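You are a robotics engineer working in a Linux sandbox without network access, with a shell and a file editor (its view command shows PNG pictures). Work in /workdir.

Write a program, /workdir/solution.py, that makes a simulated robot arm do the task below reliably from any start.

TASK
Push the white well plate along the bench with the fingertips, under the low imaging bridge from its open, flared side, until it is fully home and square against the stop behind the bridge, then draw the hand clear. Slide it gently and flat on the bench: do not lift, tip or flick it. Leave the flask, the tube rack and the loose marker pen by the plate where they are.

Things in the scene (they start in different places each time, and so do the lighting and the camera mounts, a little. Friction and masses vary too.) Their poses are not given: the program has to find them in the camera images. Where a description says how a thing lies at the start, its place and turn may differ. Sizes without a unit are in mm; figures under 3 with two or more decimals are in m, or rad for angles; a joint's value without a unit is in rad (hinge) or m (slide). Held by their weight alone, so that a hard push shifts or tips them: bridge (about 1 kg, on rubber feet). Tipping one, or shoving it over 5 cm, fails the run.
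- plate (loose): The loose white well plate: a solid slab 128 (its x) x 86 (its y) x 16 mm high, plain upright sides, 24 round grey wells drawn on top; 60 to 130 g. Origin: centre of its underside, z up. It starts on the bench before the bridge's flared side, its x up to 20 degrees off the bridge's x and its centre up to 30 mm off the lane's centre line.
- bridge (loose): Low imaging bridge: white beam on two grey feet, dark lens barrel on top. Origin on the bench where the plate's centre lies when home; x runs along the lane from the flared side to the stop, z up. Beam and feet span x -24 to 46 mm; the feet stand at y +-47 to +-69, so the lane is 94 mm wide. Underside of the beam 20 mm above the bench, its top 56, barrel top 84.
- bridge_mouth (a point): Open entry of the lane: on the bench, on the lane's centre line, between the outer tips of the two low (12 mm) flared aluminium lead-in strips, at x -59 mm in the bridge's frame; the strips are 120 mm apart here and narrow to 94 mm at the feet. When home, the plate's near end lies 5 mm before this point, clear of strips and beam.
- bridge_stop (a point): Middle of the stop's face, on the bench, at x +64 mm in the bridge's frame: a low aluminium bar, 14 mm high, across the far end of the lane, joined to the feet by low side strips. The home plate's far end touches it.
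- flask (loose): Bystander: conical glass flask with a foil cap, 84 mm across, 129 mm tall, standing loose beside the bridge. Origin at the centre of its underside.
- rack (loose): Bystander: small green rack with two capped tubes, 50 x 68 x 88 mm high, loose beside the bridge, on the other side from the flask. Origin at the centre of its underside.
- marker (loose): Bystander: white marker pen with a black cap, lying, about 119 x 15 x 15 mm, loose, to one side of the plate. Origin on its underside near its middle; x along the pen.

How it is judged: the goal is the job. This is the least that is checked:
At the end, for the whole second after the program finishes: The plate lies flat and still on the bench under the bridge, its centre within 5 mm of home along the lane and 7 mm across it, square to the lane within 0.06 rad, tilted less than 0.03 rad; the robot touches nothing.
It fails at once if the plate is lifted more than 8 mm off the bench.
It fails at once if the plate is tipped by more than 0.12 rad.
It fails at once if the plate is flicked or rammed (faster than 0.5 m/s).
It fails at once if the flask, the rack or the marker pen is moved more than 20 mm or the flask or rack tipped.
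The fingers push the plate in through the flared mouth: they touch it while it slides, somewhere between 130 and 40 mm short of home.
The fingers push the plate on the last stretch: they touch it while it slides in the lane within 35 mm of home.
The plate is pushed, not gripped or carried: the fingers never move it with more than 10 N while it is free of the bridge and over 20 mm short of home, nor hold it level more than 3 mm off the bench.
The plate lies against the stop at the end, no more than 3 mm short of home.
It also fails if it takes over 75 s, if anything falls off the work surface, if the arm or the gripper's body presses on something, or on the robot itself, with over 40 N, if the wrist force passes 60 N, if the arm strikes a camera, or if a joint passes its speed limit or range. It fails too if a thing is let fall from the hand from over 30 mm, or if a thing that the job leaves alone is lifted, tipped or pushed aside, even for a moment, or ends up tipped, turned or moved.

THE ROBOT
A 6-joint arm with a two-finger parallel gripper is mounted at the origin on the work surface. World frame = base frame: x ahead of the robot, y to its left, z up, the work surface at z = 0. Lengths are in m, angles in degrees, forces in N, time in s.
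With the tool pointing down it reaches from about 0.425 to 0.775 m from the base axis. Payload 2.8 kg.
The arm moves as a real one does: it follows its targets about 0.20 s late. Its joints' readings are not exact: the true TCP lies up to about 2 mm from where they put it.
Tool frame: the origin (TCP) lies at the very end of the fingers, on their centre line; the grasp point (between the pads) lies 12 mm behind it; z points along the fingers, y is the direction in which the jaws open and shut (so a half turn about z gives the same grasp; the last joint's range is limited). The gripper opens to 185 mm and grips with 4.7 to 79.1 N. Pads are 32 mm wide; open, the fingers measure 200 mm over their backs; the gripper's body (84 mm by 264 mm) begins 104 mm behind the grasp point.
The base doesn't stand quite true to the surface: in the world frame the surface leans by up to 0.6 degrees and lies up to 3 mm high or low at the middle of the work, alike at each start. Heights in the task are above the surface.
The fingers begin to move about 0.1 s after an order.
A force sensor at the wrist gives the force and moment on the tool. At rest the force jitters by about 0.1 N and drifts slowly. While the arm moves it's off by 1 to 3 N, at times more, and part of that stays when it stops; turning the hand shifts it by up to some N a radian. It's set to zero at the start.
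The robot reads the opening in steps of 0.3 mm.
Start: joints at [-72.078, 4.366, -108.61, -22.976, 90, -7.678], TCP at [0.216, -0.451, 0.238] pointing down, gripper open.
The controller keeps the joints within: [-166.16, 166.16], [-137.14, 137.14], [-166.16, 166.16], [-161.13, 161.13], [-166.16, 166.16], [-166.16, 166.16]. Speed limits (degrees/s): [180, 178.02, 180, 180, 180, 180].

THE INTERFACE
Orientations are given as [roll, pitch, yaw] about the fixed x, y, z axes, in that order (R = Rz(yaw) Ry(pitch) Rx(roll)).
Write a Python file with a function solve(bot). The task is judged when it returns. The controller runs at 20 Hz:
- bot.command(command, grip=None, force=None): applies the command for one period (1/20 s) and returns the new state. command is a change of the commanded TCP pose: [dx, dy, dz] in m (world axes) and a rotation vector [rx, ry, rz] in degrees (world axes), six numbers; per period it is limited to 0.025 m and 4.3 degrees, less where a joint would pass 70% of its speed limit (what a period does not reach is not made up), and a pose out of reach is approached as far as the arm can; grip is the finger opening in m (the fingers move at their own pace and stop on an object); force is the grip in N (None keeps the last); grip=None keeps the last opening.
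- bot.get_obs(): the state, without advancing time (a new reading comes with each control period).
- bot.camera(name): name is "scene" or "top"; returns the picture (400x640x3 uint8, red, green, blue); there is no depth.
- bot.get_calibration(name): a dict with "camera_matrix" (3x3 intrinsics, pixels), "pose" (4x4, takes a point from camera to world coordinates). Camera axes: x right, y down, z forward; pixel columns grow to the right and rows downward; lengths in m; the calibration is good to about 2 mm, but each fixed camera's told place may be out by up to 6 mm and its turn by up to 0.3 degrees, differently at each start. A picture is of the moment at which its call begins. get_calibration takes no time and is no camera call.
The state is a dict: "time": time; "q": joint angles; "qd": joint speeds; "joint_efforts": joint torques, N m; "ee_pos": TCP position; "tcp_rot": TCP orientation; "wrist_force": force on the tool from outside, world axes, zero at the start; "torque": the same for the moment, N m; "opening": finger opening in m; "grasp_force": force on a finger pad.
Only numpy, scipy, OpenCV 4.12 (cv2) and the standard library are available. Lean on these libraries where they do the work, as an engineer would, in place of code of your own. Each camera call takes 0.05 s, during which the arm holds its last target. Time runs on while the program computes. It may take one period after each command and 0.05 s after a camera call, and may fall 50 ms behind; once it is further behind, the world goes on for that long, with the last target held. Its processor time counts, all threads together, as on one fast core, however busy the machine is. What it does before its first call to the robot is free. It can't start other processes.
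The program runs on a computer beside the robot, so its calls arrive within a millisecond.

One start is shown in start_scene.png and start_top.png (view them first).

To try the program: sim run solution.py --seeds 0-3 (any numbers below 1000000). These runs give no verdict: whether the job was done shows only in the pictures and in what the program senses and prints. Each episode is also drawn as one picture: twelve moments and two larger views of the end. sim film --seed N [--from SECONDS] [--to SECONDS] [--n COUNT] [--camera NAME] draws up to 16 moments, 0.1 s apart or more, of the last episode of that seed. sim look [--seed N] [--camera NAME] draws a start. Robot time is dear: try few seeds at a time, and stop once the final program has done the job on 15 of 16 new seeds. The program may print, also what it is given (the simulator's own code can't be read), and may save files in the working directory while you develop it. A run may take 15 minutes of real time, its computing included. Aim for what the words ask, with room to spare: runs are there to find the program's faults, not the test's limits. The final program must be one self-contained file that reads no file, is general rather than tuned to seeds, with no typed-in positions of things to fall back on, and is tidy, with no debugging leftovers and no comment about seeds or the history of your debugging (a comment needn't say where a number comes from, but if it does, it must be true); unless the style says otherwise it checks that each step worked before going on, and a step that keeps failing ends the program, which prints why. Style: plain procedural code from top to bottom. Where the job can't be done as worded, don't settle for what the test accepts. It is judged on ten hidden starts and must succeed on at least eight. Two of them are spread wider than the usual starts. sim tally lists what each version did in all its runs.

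View /workdir/start_scene.png

View /workdir/start_top.png

```bash
cd /workdir; ls -la; sim --help; sim run --help; sim look --help; nproc; python3 -c "import cv2,scipy;print(cv2.__version__,scipy.__version__)"
```

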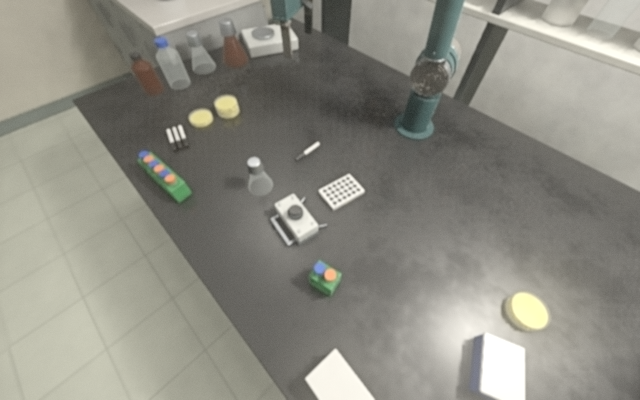

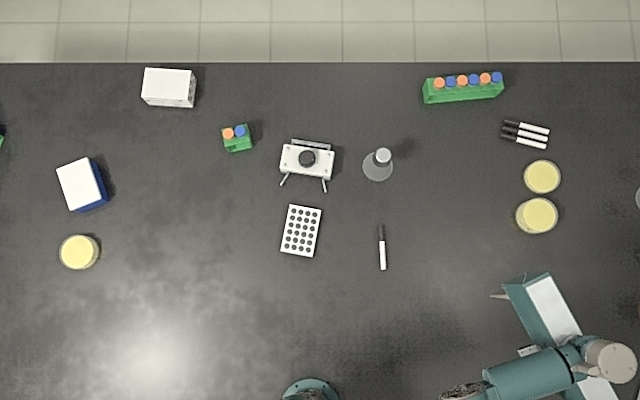

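```text
total 648
drwxr-xr-x  3 agent agent   4096 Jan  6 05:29 .
drwxr-xr-x 23 root  root    4096 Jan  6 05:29 ..
drwxr-xr-x  2 agent agent   4096 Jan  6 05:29 pics
-rw-r--r--  1 agent agent 306315 Jan  1  1970 start_scene.png
-rw-r--r--  1 agent agent 342031 Jan  1  1970 start_top.png
usage: sim [-h] {run,look,film,tally} ...

positional arguments:
  {run,look,film,tally}

options:
  -h, --help            show this help message and exit
usage: sim run [-h] [--seeds SEEDS] [--film] program

positional arguments:
  program

options:
  -h, --help     show this help message and exit
  --seeds SEEDS
  --film
usage: sim look [-h] [--seed SEED] [--camera CAMERA]

options:
  -h, --help       show this help message and exit
  --seed SEED
  --camera CAMERA
4
4.12.0 1.16.1
```

```bash
cd /workdir; mkdir -p d; cat > grab.py <<'E'
import numpy as np, cv2, pickle, time,os
def solve(bot):
    o=bot.get_obs(); print(o)
    D={}
    for n in ("top","scene"):
        D[n]=([bot.camera(n) for _ in range(4)],bot.get_calibration(n)); print(D[n][1])
    k=len([f for f in os.listdir('d') if f.endswith('.pkl')])
    pickle.dump(D,open('d/%d_%d.pkl'%(k,os.getpid()),'wb'))
E
sim run grab.py --seeds 0-1; ls d pics; sim look --seed 2 --camera top; sim tally
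```

```text
seed 0: ran (1.7 s)
  peaks (forces smoothed over 0.04 s; joint_speed as a share of its limit): {'wrist_N': 0.02, 'joint_speed': 0.0}
  printed:
    {'time': 0.0, 'q': array([ -72.07922188,    4.39690055, -108.65696127,  -22.9451872 ,
             90.00026938,   -7.68054014]), 'qd': array([ 0.08393765, -0.05035923, -0.20541455, -0.03796858, -0.13046034,
           -0.00129066]), 'joint_efforts': array([ 3.84181257e-02, -2.77694996e+01,  1.80570048e+01, -5.42715121e+00,
           -9.93180904e-03,  1.40785926e-02]), 'ee_pos': array([ 0.2159036 , -0.45045986,  0.23772869]), 'tcp_rot': array([-1.79985209e+02,  1.07663657e-01, -6.43986681e+01]), 'wrist_force': array([0., 0., 0.]), 'torque': array([-5.37591137e-05, -7.56407904e-04,  4.57559008e-04]), 'grasp_force': 0.0, 'opening': 0.184704}
    {'camera_matrix': array([[478.30260097,   0.        , 312.97230924],
           [  0.        , 478.30260097, 196.86258172],
           [  0.        ,   0.        ,   1.        ]]), 'pose': array([[-0.00731646, -0.98612303,  0.16585489,  0.33038759],
           [-0.99995884,  0.00632514, -0.00650442, -0.00709431],
           [ 0.0053651 , -0.16589565, -0.98612872,  1.30422427],
           [ 0.        ,  0.        ,  0.        ,  1.        ]])}
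    {'camera_matrix': array([[272.32165377,   0.        , 324.52019727],
           [  0.        , 272.32165377, 193.87550901],
           [  0.        ,   0.        ,   1.        ]]), 'pose': array([[-0.72326235,  0.5705727 , -0.38902231,  0.87964956],
           [ 0.69056542,  0.60027587, -0.40347029,  0.36384811],
           [ 0.00331157, -0.56046023, -0.82817472,  0.77692382],
           [ 0.        ,  0.        ,  0.        ,  1.        ]])}
seed 1: ran (1.7 s)
  peaks (forces smoothed over 0.04 s; joint_speed as a share of its limit): {'wrist_N': 0.02, 'joint_speed': 0.0}
  printed:
    {'time': 0.0, 'q': array([ -72.07787202,    4.39813763, -108.65884378,  -22.94653084,
             90.00065069,   -7.67696968]), 'qd': array([-0.03292882,  0.03202348, -0.18048894,  0.02533354,  0.19474259,
            0.14616799]), 'joint_efforts': array([  0.04603523, -27.81556014,  18.07438973,  -5.42193479,
             0.02888326,   0.03273842]), 'ee_pos': array([ 0.2159139 , -0.45044777,  0.23770762]), 'tcp_rot': array([-1.79984600e+02,  1.09373666e-01, -6.44008883e+01]), 'wrist_force': array([0., 0., 0.]), 'torque': array([0.0087672 , 0.00584446, 0.00330358]), 'grasp_force': 0.0, 'opening': 0.184704}
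    {'camera_matrix': array([[478.30260097,   0.        , 312.97230924],
           [  0.        , 478.30260097, 196.86258172],
           [  0.        ,   0.        ,   1.        ]]), 'pose': array([[-1.98932947e-02, -9.84665698e-01,  1.73313935e-01,
             3.12838246e-01],
           [-9.99801849e-01,  1.97171921e-02, -2.73786445e-03,
             3.56277013e-03],
           [-7.21382946e-04, -1.73334058e-01, -9.84862825e-01,
             1.32520486e+00],
           [ 0.00000000e+00,  0.00000000e+00,  0.00000000e+00,
             1.00000000e+00]])}
    {'camera_matrix': array([[272.32165377,   0.        , 324.52019727],
           [  0.        , 272.32165377, 193.87550901],
           [  0.        ,   0.        ,   1.        ]]), 'pose': array([[-6.88183187e-01,  6.00461054e-01, -4.07247374e-01,
             8.82521967e-01],
           [ 7.25536641e-01,  5.70084181e-01, -3.85487495e-01,
             3.42280195e-01],
           [ 6.95058146e-04, -5.60758904e-01, -8.27978845e-01,
             7.38641518e-01],
           [ 0.00000000e+00,  0.00000000e+00,  0.00000000e+00,
             1.00000000e+00]])}
2 run
d:
0_858.pkl
1_859.pkl

pics:
picture: /workdir/pics/look_1.png
version 1, grab.py: 2 runs, on seeds 0-1; peak wrist force 0 N, highest fall 0 mm, largest shift of a thing to be left alone 0 mm
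The program as it stands hasn't run.
```

```bash
cd /workdir; for s in 3 4 5 6 7 8 9 10; do sim look --seed $s --camera top; done; cat > v.py <<'E'
import pickle,glob,cv2,numpy as np
rows=[]
for f in sorted(glob.glob('d/*.pkl')):
    D=pickle.load(open(f,'rb'))
    t=D['top'][0]; s=D['scene'][0]
    print(np.std(np.array(t,float),axis=0).mean())
    a=np.mean(t,0)[110:290,220:420].astype('uint8'); b=np.mean(s,0)[120:300,220:420].astype('uint8')
    rows.append(np.hstack([cv2.resize(x[...,::-1],None,fx=4,fy=4,interpolation=cv2.INTER_CUBIC) for x in (a,b)]))
cv2.imwrite('v.png',np.vstack(rows))
ims=[cv2.imread('pics/look_%d.png'%i) for i in range(1,10)]
print(ims[0].shape)
cv2.imwrite('v2.png',np.vstack([np.hstack(ims[i:i+3]) for i in (0,3,6)]))
E
python3 v.py
```

View /workdir/v.png

View /workdir/v2.png

```text
picture: /workdir/pics/look_2.png
picture: /workdir/pics/look_3.png
picture: /workdir/pics/look_4.png
picture: /workdir/pics/look_5.png
picture: /workdir/pics/look_6.png
picture: /workdir/pics/look_7.png
picture: /workdir/pics/look_8.png
picture: /workdir/pics/look_9.png
1.587762118864966
1.7688209744043089
(400, 640, 3)
```

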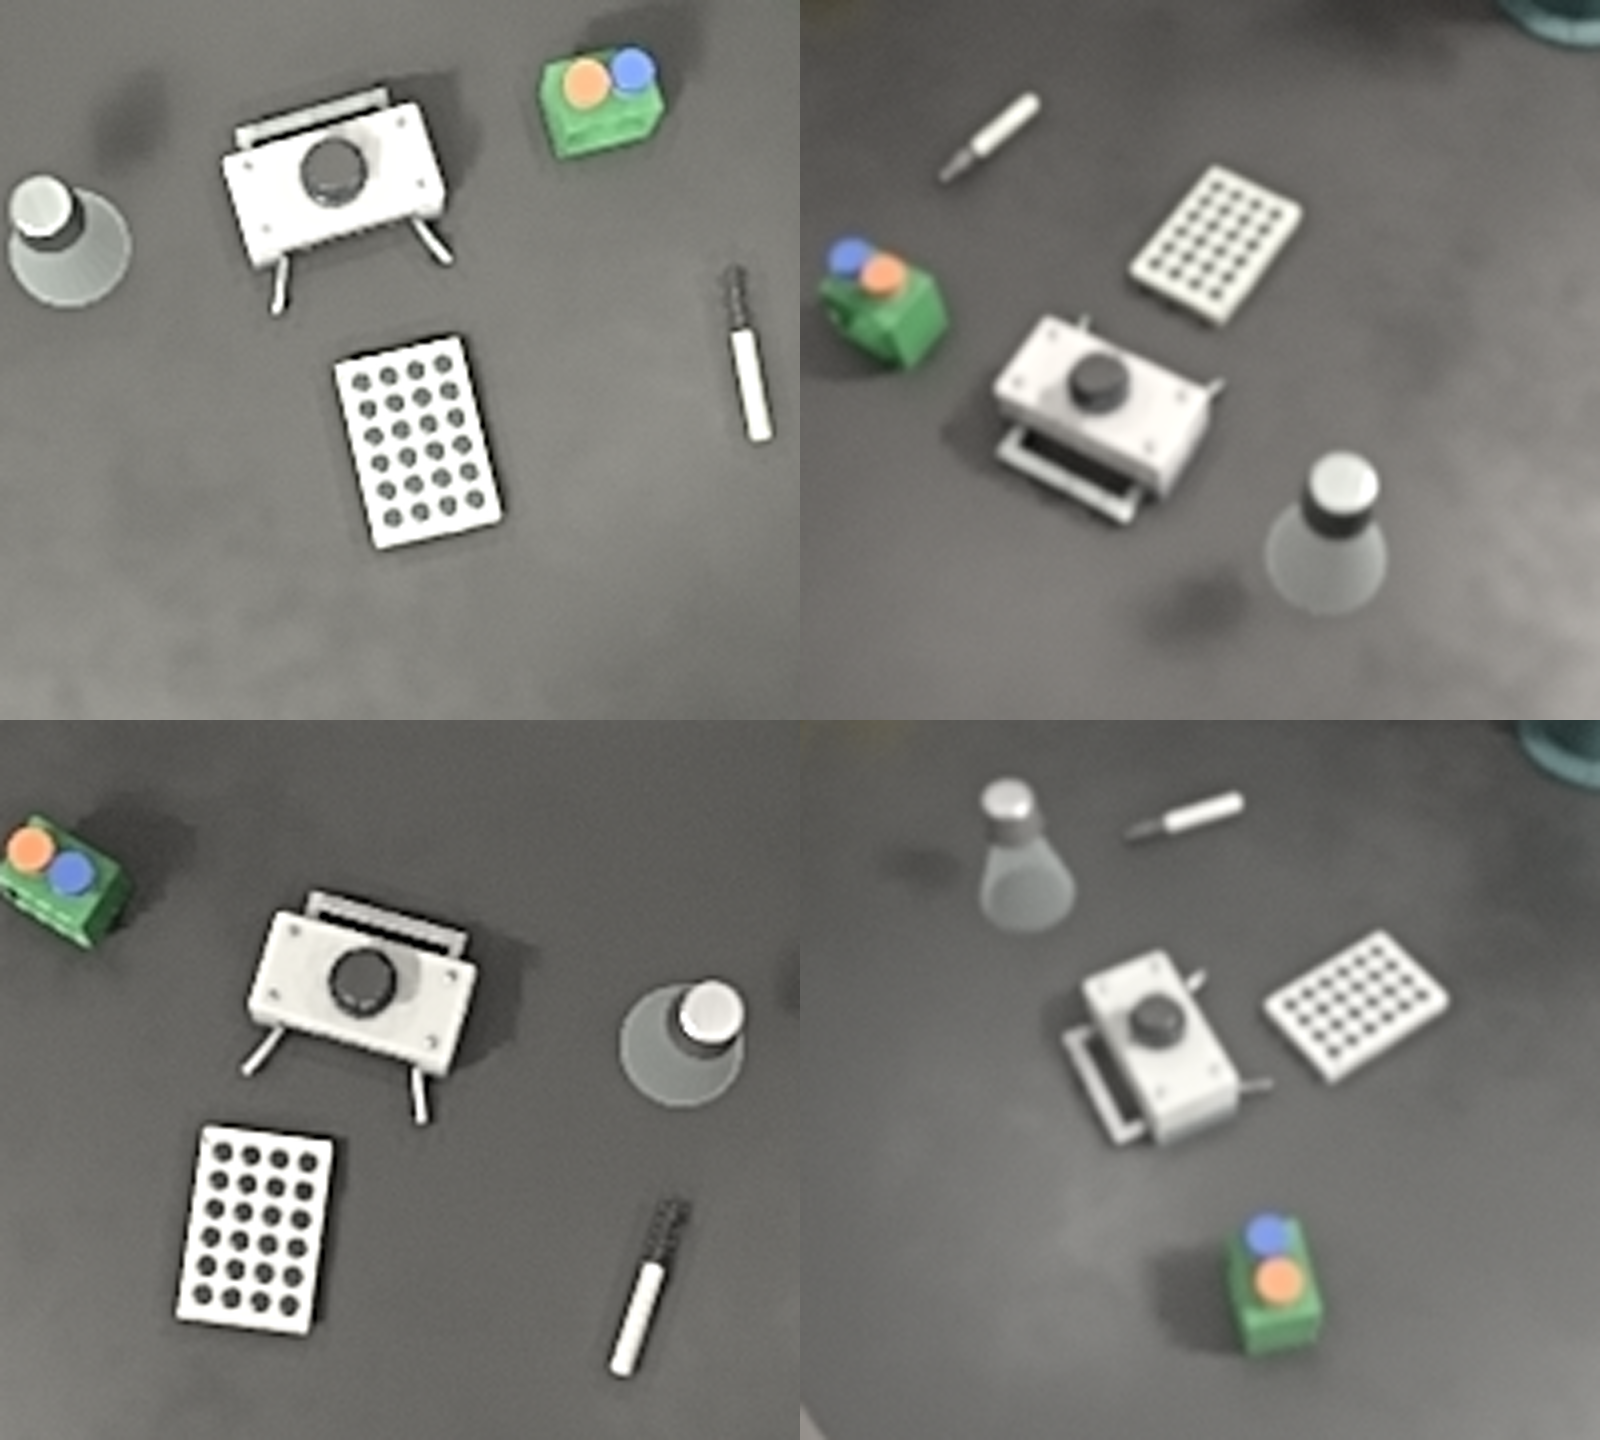

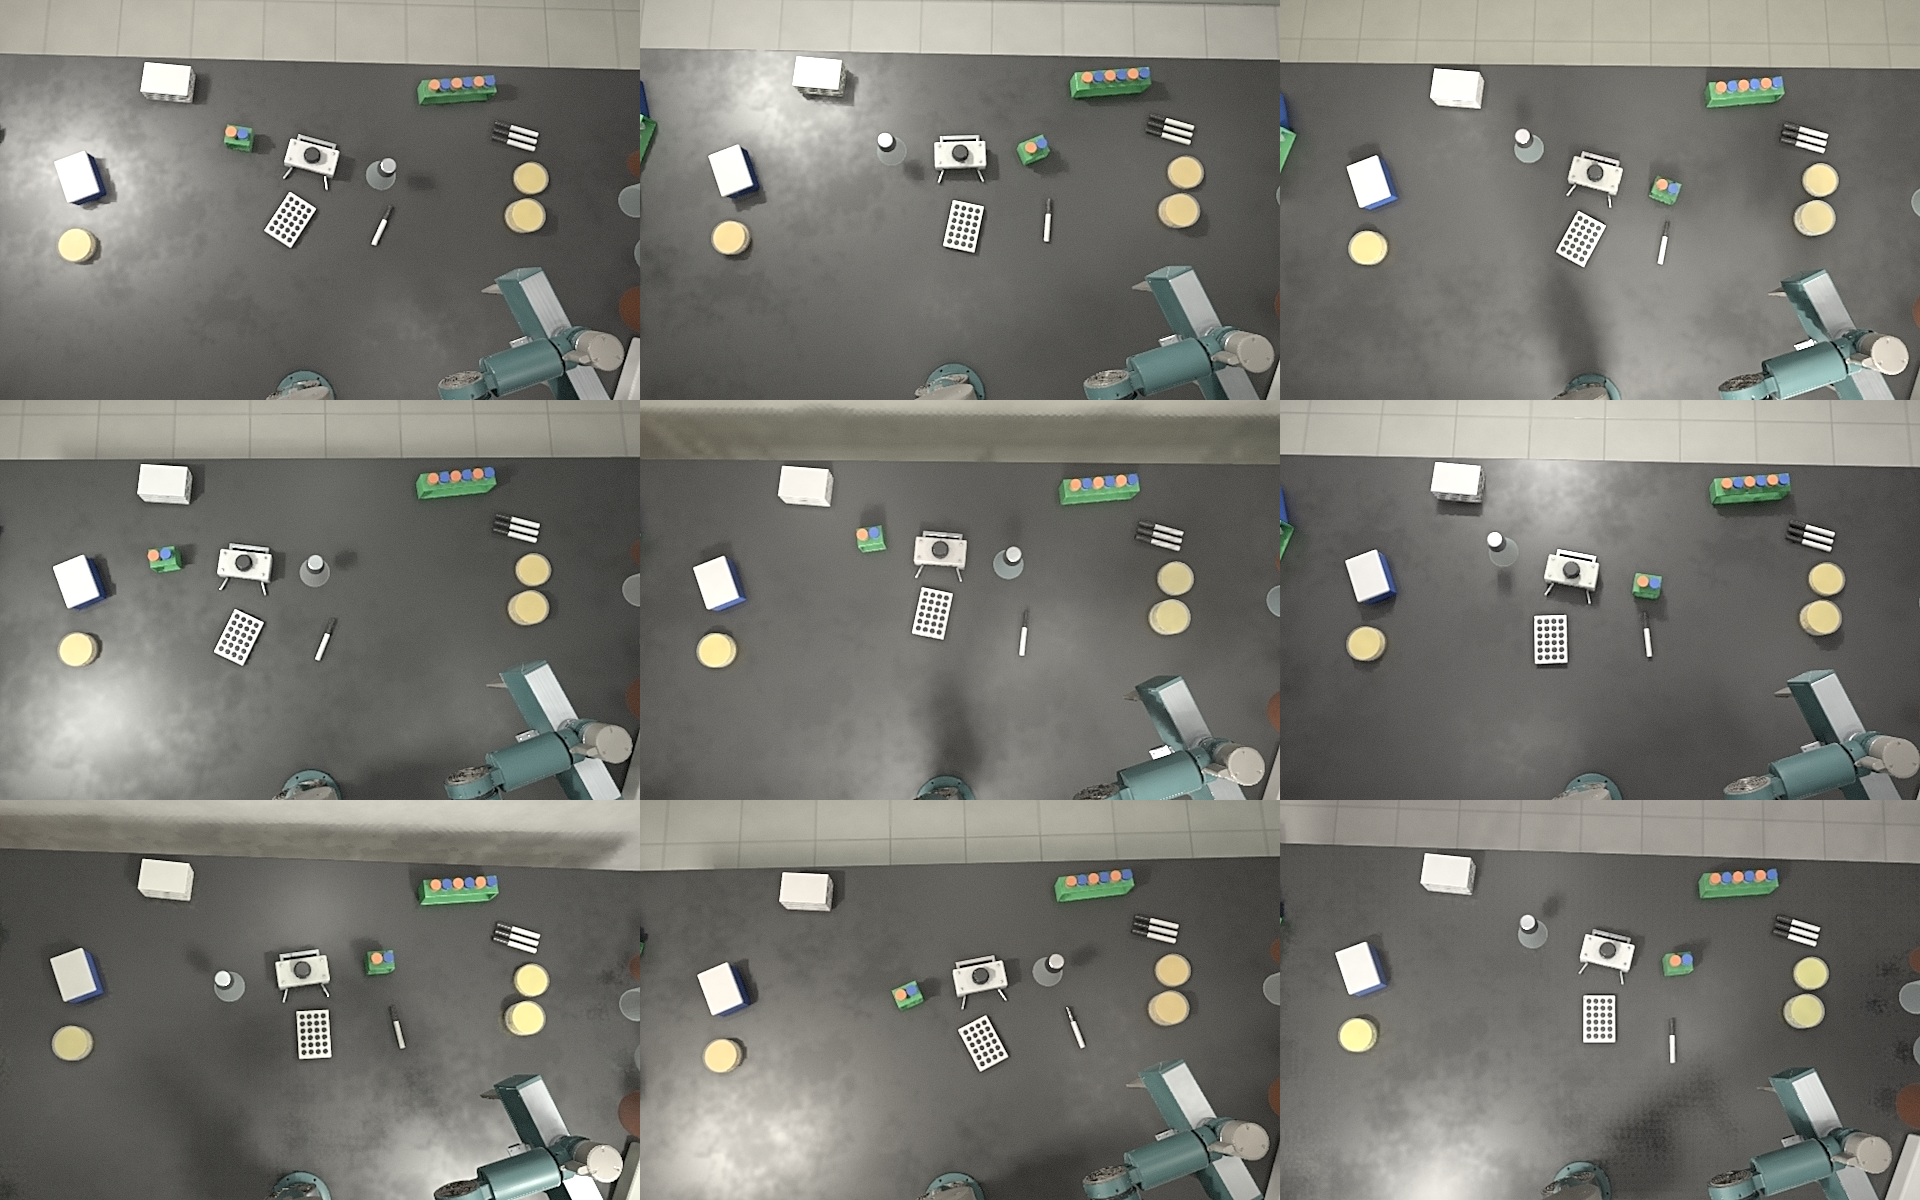

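```bash
cd /workdir; cat > ex.py <<'E'
import numpy as np, cv2, pickle
from scipy.spatial.transform import Rotation as Ro
np.set_printoptions(precision=4,suppress=True,linewidth=200)
def solve(bot):
    o=bot.get_obs()
    S={'p':o['ee_pos'].copy(),'R':Ro.from_euler('xyz',o['tcp_rot'],degrees=True)}
    def go(p,R,T,grip=None,log=False,stop=None):
        p0,R0=S['p'],S['R']; rv=(R*R0.inv()).as_rotvec(); n=int(T*20)
        for i in range(1,n+1):
            s=i/n
            if not stop: s=s*s*(3-2*s)
            pn=p0+(np.array(p)-p0)*s; Rn=Ro.from_rotvec(rv*s)*R0
            o=bot.command(np.r_[pn-S['p'],(Rn*S['R'].inv()).as_rotvec(degrees=True)],grip=grip)
            S['p'],S['R']=pn,Rn
            if log and (i%log==0): print(round(o['time'],2),pn,o['ee_pos'],o['wrist_force'])
            if stop and stop(o): break
    def wait(n,log=False):
        for i in range(n):
            o=bot.command(np.zeros(6))
            if log: print('w',o['ee_pos'],o['wrist_force'])
        print('at',S['p'],o['ee_pos'],o['tcp_rot'],o['q'],o['wrist_force'],o['opening']); return o
    D=lambda y,l=0:Ro.from_euler('xyz',[180,l,y],degrees=True)
    ims=[]
    go([0.40,0.2,0.2],D(0),3,grip=0.06); wait(10)
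    go([0.30,0.2,0.03],D(0),2); o=wait(10); ims.append(bot.camera('scene'));ims.append(bot.camera('top'))
    go([0.26,0.2,0.03],D(0),1); o=wait(10)
    go([0.30,0.2,0.012],D(0),1); o=wait(10); f=o['wrist_force'][2]
    go([0.30,0.2,-0.008],D(0),3,log=2,stop=lambda o:o['wrist_force'][2]-f>4); wait(6,True)
    go([0.30,0.2,0.01],D(0),.5);wait(6)
    go([0.42,0.25,0.01],D(0),3,log=4,stop=lambda o:False); wait(8,True)
    go([0.43,0.25,0.01],D(0),2,log=3,stop=lambda o:False); wait(8,True)
    go([0.5,0.25,0.3],D(0),2)
    go([0.62,0.2,0.42],D(30,-30),2); wait(10); ims.append(bot.camera('scene'));ims.append(bot.camera('top'))
    go([0.62,0.2,0.42],D(-50,0),2); wait(10); ims.append(bot.camera('scene'));ims.append(bot.camera('top'))
    cv2.imwrite('v.png',np.vstack([np.hstack(ims[i:i+2]) for i in (0,2,4)])[...,::-1])
E
sim run ex.py --seeds 0
```

View /workdir/v.png

```text
seed 0: ran (26.5 s)
  peaks (forces smoothed over 0.04 s; joint_speed as a share of its limit): {'wrist_N': 43.49, 'joint_speed': 0.34}
  printed:
    at [0.4 0.2 0.2] [0.4    0.1993 0.2008] [179.9966  -0.1113  -0.0272] [  17.9021   -0.9545 -123.0321  -32.1824   89.9625   17.9293] [-5.4549 -1.9451 -0.058 ] 0.059904
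    at [0.3  0.2  0.03] [0.3005 0.1997 0.0312] [-179.9857   -0.1702   -0.0003] [  22.9741   27.4747 -157.9831  -95.6201   89.9467   22.9743] [-5.0897 -1.9211  0.1141] 0.059904
    at [0.26 0.2  0.03] [0.2604 0.1995 0.0309] [179.9794  -0.1336  -0.0083] [  25.7728   30.6757 -165.5078 -106.2948   89.9233   25.7811] [-5.1958 -2.087  -0.0814] 0.059904
    at [0.3   0.2   0.012] [0.3001 0.1995 0.0128] [179.9695  -0.1211   0.0049] [  22.985    35.1636 -159.0691 -104.3322   89.9246   22.9801] [-5.5368 -1.9584  0.03  ] 0.059904
    9.2 [0.3    0.2    0.0113] [0.3001 0.1995 0.0128] [-5.4213 -2.147   0.0874]
    9.3 [0.3    0.2    0.0107] [0.2997 0.1993 0.012 ] [-5.4005 -2.1539  0.1045]
    9.4 [0.3  0.2  0.01] [0.2992 0.1991 0.011 ] [-5.5306 -2.1125 -0.1022]
    9.5 [0.3    0.2    0.0093] [0.2999 0.1993 0.0108] [-5.4842 -2.044  -0.0725]
    9.6 [0.3    0.2    0.0087] [0.3004 0.1996 0.0104] [-5.2231 -2.2035  0.2813]
    9.7 [0.3   0.2   0.008] [0.3008 0.1997 0.01  ] [-5.4019 -2.1882  0.057 ]
    9.8 [0.3    0.2    0.0073] [0.3012 0.1999 0.0095] [-5.3959 -2.0488  0.0293]
    9.9 [0.3    0.2    0.0067] [0.3015 0.2    0.009 ] [-5.5598 -1.9775  0.0268]
    10.0 [0.3   0.2   0.006] [0.3017 0.2001 0.0084] [-5.2843 -1.9787  0.0675]
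    10.1 [0.3    0.2    0.0053] [0.3011 0.1998 0.0076] [-5.3282 -2.0358  0.164 ]
    10.2 [0.3    0.2    0.0047] [0.3006 0.1996 0.0068] [-5.4203 -1.9909 -0.0077]
    10.3 [0.3   0.2   0.004] [0.3004 0.1997 0.0061] [-5.2914 -2.1724  0.2   ]
    10.4 [0.3    0.2    0.0033] [0.3003 0.1996 0.0054] [-5.4609 -1.9347  0.1214]
    10.5 [0.3    0.2    0.0027] [0.3002 0.1996 0.0047] [-5.2936 -1.9445  0.2427]
    10.6 [0.3   0.2   0.002] [0.3002 0.1996 0.004 ] [-5.1649 -2.0277  0.2659]
    10.7 [0.3    0.2    0.0013] [0.3002 0.1996 0.0034] [-5.0915 -2.0705  0.2367]
    10.8 [0.3    0.2    0.0007] [0.3002 0.1996 0.0027] [-5.5435 -2.1553  0.1088]
    10.9 [0.3 0.2 0. ] [0.3002 0.1996 0.002 ] [-5.2298 -1.9906  0.1975]
    11.0 [ 0.3     0.2    -0.0007] [0.3001 0.1996 0.0013] [-5.1896 -1.9968 -0.1647]
    11.1 [ 0.3     0.2    -0.0013] [0.3002 0.1996 0.0009] [-14.4043  -4.3669  18.8516]
    w [0.3002 0.1996 0.0009] [-15.6204  -4.2204  23.0756]
    w [0.3002 0.1996 0.0009] [-19.2782  -5.0063  31.6516]
    w [0.3002 0.1996 0.0009] [-20.6945  -5.3302  35.4619]
    w [0.3002 0.1996 0.0009] [-21.81    -5.5758  37.9215]
    w [0.3002 0.1996 0.0009] [-22.3787  -5.6421  38.9443]
    w [0.3002 0.1996 0.0009] [-22.7469  -5.7809  39.674 ]
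    at [ 0.3     0.2    -0.0013] [0.3002 0.1996 0.0009] [-179.9376   -0.2912   -0.009 ] [  22.9811   40.6695 -159.7007 -110.6626   89.9437   22.9899] [-22.7469  -5.7809  39.674 ] 0.059904
    at [0.3  0.2  0.01] [0.2999 0.1995 0.0105] [179.9854  -0.0964   0.0214] [  22.9761   36.1504 -159.2019 -105.4353   89.949    22.9547] [-5.3    -2.0427  0.0497] 0.059904
    12.4 [0.308  0.2033 0.01  ] [0.3012 0.2    0.0101] [-6.0758 -1.9997 -0.3343]
    12.6 [0.316  0.2067 0.01  ] [0.3088 0.2032 0.0107] [-5.2005 -1.6946  0.2592]
    12.8 [0.324 0.21  0.01 ] [0.3167 0.2066 0.0108] [-5.6056 -1.7557  0.0239]
    13.0 [0.332  0.2133 0.01  ] [0.3247 0.2097 0.0107] [-5.2862 -2.3505  0.0621]
    13.2 [0.34   0.2167 0.01  ] [0.3326 0.213  0.0107] [-5.502  -2.0412  0.2656]
    13.4 [0.348 0.22  0.01 ] [0.3406 0.2164 0.0107] [-5.446  -2.0041 -0.0429]
    13.6 [0.356  0.2233 0.01  ] [0.3486 0.2198 0.0107] [-5.5007 -2.0192 -0.277 ]
    13.8 [0.364  0.2267 0.01  ] [0.3565 0.2232 0.0107] [-5.7064 -2.4868  0.3608]
    14.0 [0.372 0.23  0.01 ] [0.3648 0.2265 0.0111] [-5.4651 -1.7643  0.4008]
    14.2 [0.38   0.2333 0.01  ] [0.3733 0.23   0.012 ] [-5.4543 -1.9297 -0.0238]
    14.4 [0.388  0.2367 0.01  ] [0.3812 0.2333 0.0118] [-5.1723 -2.5067 -0.1138]
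    14.6 [0.396 0.24  0.01 ] [0.3887 0.2365 0.011 ] [-5.4189 -1.8523  0.0358]
    14.8 [0.404  0.2433 0.01  ] [0.3966 0.2398 0.0108] [-5.4787 -2.1303  0.2411]
    15.0 [0.412  0.2467 0.01  ] [0.4045 0.2432 0.0108] [-5.672  -2.2127 -0.1977]
    15.2 [0.42 0.25 0.01] [0.4125 0.2465 0.0107] [-5.4148 -2.257   0.0323]
    w [0.4146 0.2473 0.0107] [-5.3251 -1.7829 -0.0407]
    w [0.4166 0.248  0.0108] [-5.274  -2.0397 -0.1728]
    w [0.4181 0.2486 0.0109] [-4.9674 -2.1538 -0.1573]
    w [0.4191 0.249  0.0109] [-5.2091 -2.028   0.1349]
    w [0.4195 0.2492 0.0108] [-5.1774 -1.8221  0.0801]
    w [0.4197 0.2492 0.0108] [-5.3618 -2.1725 -0.0152]
    w [0.4198 0.2493 0.0107] [-5.5135 -2.2889 -0.1783]
    w [0.4199 0.2493 0.0107] [-5.4372 -2.3393  0.047 ]
    at [0.42 0.25 0.01] [0.4199 0.2493 0.0107] [179.9853  -0.0933  -0.0082] [  22.865    35.2556 -132.0492  -77.385    89.9502   22.8732] [-5.4372 -2.3393  0.047 ] 0.059904
    15.75 [0.4207 0.25   0.01  ] [0.4202 0.2494 0.0107] [-5.2614 -2.165  -0.1215]
    15.9 [0.4215 0.25   0.01  ] [0.4207 0.2497 0.0108] [-5.3622 -2.0055 -0.0791]
    16.05 [0.4223 0.25   0.01  ] [0.4214 0.2496 0.0108] [-5.4954 -2.0973  0.0004]
    16.2 [0.423 0.25  0.01 ] [0.4222 0.2496 0.0108] [-5.4137 -2.1279 -0.1383]
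    16.35 [0.4237 0.25   0.01  ] [0.4229 0.2495 0.0107] [-5.5349 -2.0854  0.1275]
    16.5 [0.4245 0.25   0.01  ] [0.4237 0.2496 0.0108] [-5.3785 -1.9531 -0.0324]
    16.65 [0.4253 0.25   0.01  ] [0.4244 0.2496 0.0107] [-5.4658 -1.96    0.0444]
    16.8 [0.426 0.25  0.01 ] [0.4252 0.2496 0.0108] [-5.3602 -1.9673  0.0382]
    16.95 [0.4268 0.25   0.01  ] [0.4259 0.2496 0.0107] [-5.3586 -2.2372 -0.0128]
    17.1 [0.4275 0.25   0.01  ] [0.4267 0.2496 0.0107] [-5.2338 -1.923   0.2259]
    17.25 [0.4283 0.25   0.01  ] [0.4275 0.2496 0.0108] [-5.6814 -2.0098  0.0719]
    17.4 [0.429 0.25  0.01 ] [0.4282 0.2496 0.0108] [-5.6233 -2.1689  0.0515]
    17.55 [0.4297 0.25   0.01  ] [0.429  0.2496 0.0108] [-5.4259 -2.0733 -0.2789]
    w [0.4295 0.2496 0.0108] [-5.5379 -2.1226 -0.345 ]
    w [0.4297 0.2496 0.0108] [-5.6265 -2.0737 -0.1367]
    w [0.4299 0.2496 0.0108] [-5.5498 -2.0052 -0.149 ]
    w [0.43   0.2496 0.0108] [-5.5172 -1.8272 -0.0096]
    w [0.43   0.2496 0.0108] [-5.6084 -1.8748 -0.247 ]
    w [0.4301 0.2496 0.0107] [-5.6024 -1.8869 -0.011 ]
    w [0.4301 0.2496 0.0108] [-5.6093 -1.8857 -0.08  ]
    w [0.4301 0.2496 0.0107] [-5.4874 -1.8518  0.0519]
    at [0.43 0.25 0.01] [0.4301 0.2496 0.0107] [179.9884  -0.1005  -0.0004] [  22.429    35.6878 -130.1933  -75.9695   89.951    22.4293] [-5.4874 -1.8518  0.0519] 0.059904
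    at [0.62 0.2  0.42] [0.6201 0.1997 0.4209] [179.9704 -30.1127  30.0096] [  7.12     8.3325 -94.3517 -40.8104 101.2252 -20.0613] [-5.6426 -4.002  -2.1117] 0.059904
    at [0.62 0.2  0.42] [0.62   0.1996 0.4208] [179.9892  -0.1329 -49.9497] [ 12.01    31.0109 -32.2801  26.6561  89.8777  61.9596] [-1.4449  0.0894 -0.0579] 0.059904
seed 0 drawn, picture: /workdir/pics/film_3_0.png
1 run
```

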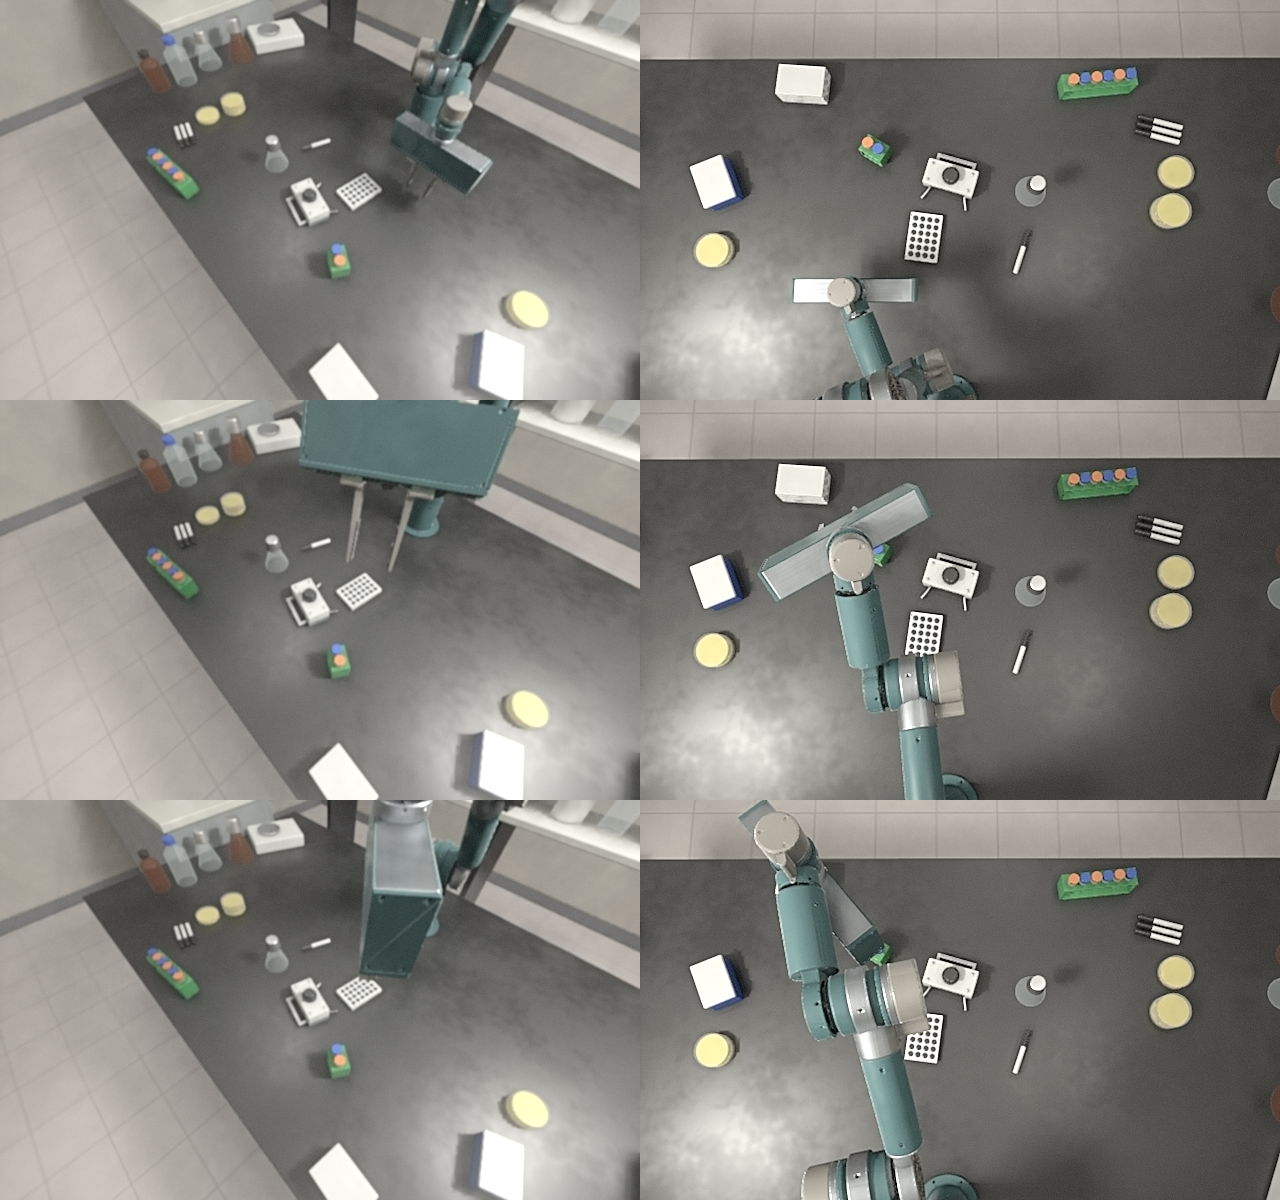

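```bash
cd /workdir; cat > per.py <<'E'
import cv2
import numpy as np
MM=1e-3
PLATE_L, PLATE_W, PLATE_H = 0.064, 0.043, 0.016
WELL_PITCH, WELL_R = 0.0193, 0.0062
BARREL_X,BARREL_R=0.011,0.021
STOP_T=0.008; STRIP_T=0.005; SIDE_T=0.006
def place(pose, pts):
    c, s = np.cos(pose[2]), np.sin(pose[2])
    out = np.array(pts, float)
    out[..., :2] = out[..., :2] @ np.array([[c, s], [-s, c]]) + pose[:2]
    return out
def relative(frame,pose):
    xy=place((0,0,-frame[2]),pose[:2]-frame[:2])
    return np.r_[xy,(pose[2]-frame[2]+np.pi/2)%np.pi-np.pi/2]
def projection(calib):
    return calib["camera_matrix"] @ np.linalg.inv(calib["pose"])[:3]
def project(P, pts):
    h = pts @ P[:, :3].T + P[:, 3]
    return h[..., :2] / h[..., 2:]
def rect(x0,x1,y0,y1): return np.array([(x0,y0),(x1,y0),(x1,y1),(x0,y1)])
def disc(x,y,r):
    a=np.linspace(0,2*np.pi,16,endpoint=False); return np.c_[x+r*np.cos(a),y+r*np.sin(a)]
def at(outline,*zs): return np.vstack([np.c_[outline,np.full(len(outline),z)] for z in zs])
def wells(): return [disc(i*WELL_PITCH,j*WELL_PITCH,WELL_R) for i in np.arange(6)-2.5 for j in np.arange(4)-1.5]
def plate_model():
    o=rect(-PLATE_L,PLATE_L,-PLATE_W,PLATE_W)
    return [[at(o,0,PLATE_H)],[at(o,PLATE_H)],[at(w,PLATE_H) for w in wells()]]
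def bridge_model():
    both=lambda o:[o,o*(1,-1)]
    beam=rect(-.024,.046,-.069,.069); barrel=disc(BARREL_X,0,BARREL_R)
    flare=np.array([(-.024,.047),(-.059,.060),(-.059+.35*STRIP_T,.060+.94*STRIP_T),(-.024+.35*STRIP_T,.047+.94*STRIP_T)])
    low=[(o,.012) for o in both(flare)+both(rect(.046,.064,.047,.047+SIDE_T))]+[(rect(.064,.064+STOP_T,-.047-SIDE_T,.047+SIDE_T),.014)]
    return [[at(rect(-.024,.064,-.047,.047),0)],
            [at(o,0,.02) for o in both(rect(-.024,.046,.047,.069))],
            [at(o,0,z) for o,z in low],[at(o,z) for o,z in low],
            [at(beam,.02,.056)],[at(beam,.056)],[at(barrel,.056,.084)],[at(barrel,.084)]]
SS=6
def render(model,pose,P,origin,size):
    lab=np.zeros((size[1]*SS,size[0]*SS),np.uint8)
    for k,layer in enumerate(model):
        for part in layer:
            uv=(project(P,place(pose,part))-origin+.5)*SS-.5
            cv2.fillConvexPoly(lab,cv2.convexHull(np.round(uv*16).astype(np.int32)),k+1,shift=4)
    cov=[cv2.resize(cv2.compare(lab,k+1,cv2.CMP_EQ),size,interpolation=cv2.INTER_AREA) for k in range(len(model))]
    return np.dstack([cv2.GaussianBlur(c.astype(np.float32)/255,(0,0),0.7) for c in cov])
def refine(img,P,model,pose,hide=None,dbg=None,it=8):
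    pose=np.array(pose,float)
    uv=project(P,place(pose,np.vstack([p for l in model for p in l])))
    lo=np.maximum(uv.min(0).astype(int)-6,0); hi=np.minimum(uv.max(0).astype(int)+7,img.shape[1::-1])
    size=tuple(int(v) for v in hi-lo)
    draw=lambda p:render(model,p,P,lo,size)
    use=cv2.dilate(draw(pose).sum(2),np.ones((5,5)))>.3
    if hide is not None: use&=render(hide[0],hide[1],P,lo,size).sum(2)<.02
    seen=img[lo[1]:hi[1],lo[0]:hi[0]][use]
    steps=np.diag([.0007,.0007,.012])
    for _ in range(it):
        A=np.c_[draw(pose)[use],np.ones(len(seen))]
        sh=np.linalg.lstsq(A,seen,rcond=1e-4)[0]
        res=seen-A@sh
        J=np.column_stack([(draw(pose+s)-draw(pose-s))[use]@sh[:-1]/2 for s in steps])
        d=np.linalg.lstsq(np.c_[J,A],res,rcond=1e-4)[0][:3]
        pose+=d@steps
        if abs(d).max()<.1:break
    if dbg is not None:
        a=img[lo[1]:hi[1],lo[0]:hi[0]]; b=a.copy(); b[use]=A@sh; c=np.full_like(a,128); c[use]=128+res
        dbg.append(np.hstack([cv2.resize(x,(300,300),interpolation=cv2.INTER_CUBIC) for x in(a,b,c)]))
    return pose,1-res.var()/seen.var()
RES=.002
def search(img,P,z,white,dark,centre,half,angles):
    n=int(half/RES)
    G=np.array([[RES,0,centre[0]-n*RES],[0,RES,centre[1]-n*RES],[0,0,z],[0,0,1]])
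    flat=cv2.warpPerspective(img,P@G,(2*n+1,2*n+1),flags=cv2.INTER_LINEAR|cv2.WARP_INVERSE_MAP,borderMode=cv2.BORDER_REPLICATE)
    best=(-1,None); m=42
    for a in angles:
        t=np.zeros((2*m+1,2*m+1),np.float32)
        for o,v in [(white,1)]+[(d,0) for d in dark]:
            cv2.fillConvexPoly(t,np.round((place((0,0,a),o)/RES+m)*16).astype(np.int32),v,shift=4)
        _,s,_,(u,v)=cv2.minMaxLoc(cv2.matchTemplate(flat,cv2.GaussianBlur(t,(0,0),1),cv2.TM_CCOEFF_NORMED))
        if s>best[0]: best=(s,np.array([centre[0]+(u+m-n)*RES,centre[1]+(v+m-n)*RES,a]))
    return best
def first(img,P):
    ang=np.radians(np.arange(-90,90,6))
    s1,p=search(img,P,PLATE_H,rect(-PLATE_L,PLATE_L,-PLATE_W,PLATE_W),wells(),(.55,0),.42,ang)
    s2,b=search(img,P,.056,rect(-.035,.035,-.069,.069),[disc(0,0,BARREL_R)],p,.36,ang)
    if relative(b,p)[0]>0:b[2]+=np.pi
    b[:2]=place(b,(-BARREL_X,0))
    return p,b,s1,s2
E
cat > t1.py <<'E'
from per import *
import pickle,glob,time
np.set_printoptions(precision=2,suppress=True)
u=np.array([1e3,1e3,57.3]); dbg=[]
for f in sorted(glob.glob('d/*.pkl')):
    D=pickle.load(open(f,'rb'))
    for n in('top','scene'):
        img=np.mean(D[n][0],(0,3)).astype('f4');P=projection(D[n][1]);t=time.process_time()
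        p,b,s1,s2=first(img,P);t1=time.process_time()
        p2,q1=refine(img,P,plate_model(),p,dbg=dbg);t2=time.process_time();b2,q2=refine(img,P,bridge_model(),b,dbg=dbg)
        print(n,p*u,p2*u,b*u,b2*u,relative(b2,p2)*u,np.array([s1,s2,q1,q2,t1-t,t2-t1,time.process_time()-t2]))
cv2.imwrite('v.png',np.vstack([np.hstack(dbg[i:i+2]) for i in range(0,8,2)]))
E
python3 t1.py
```

View /workdir/v.png

```text
top [478. -30.  12.] [478.98 -29.24  11.81] [643.54  20.6   18.  ] [646.17  22.56  15.42] [-174.95   -5.47   -3.61] [0.92 0.84 0.87 0.85 0.14 0.04 0.27]
scene [486. -36.  12.] [484.88 -37.06  11.57] [653.54  14.6   18.  ] [652.24  14.77  15.36] [-175.11   -5.65   -3.79] [0.92 0.85 0.92 0.88 0.29 0.06 0.14]
top [438.  64.  -6.] [439.12  64.93  -7.64] [583.54  -4.6  -18.  ] [586.55  -5.3  -16.84] [-161.46   24.51    9.2 ] [0.9  0.84 0.9  0.86 0.28 0.04 0.31]
scene [426.  60.  -6.] [424.58  60.12  -7.7 ] [573.54 -10.6  -18.  ] [572.99  -9.98 -16.82] [-162.34   24.17    9.12] [0.9  0.79 0.94 0.88 0.29 0.03 0.16]
[ WARN:0@0.972] global loadsave.cpp:1063 imwrite_ Unsupported depth image for selected encoder is fallbacked to CV_8U.
```

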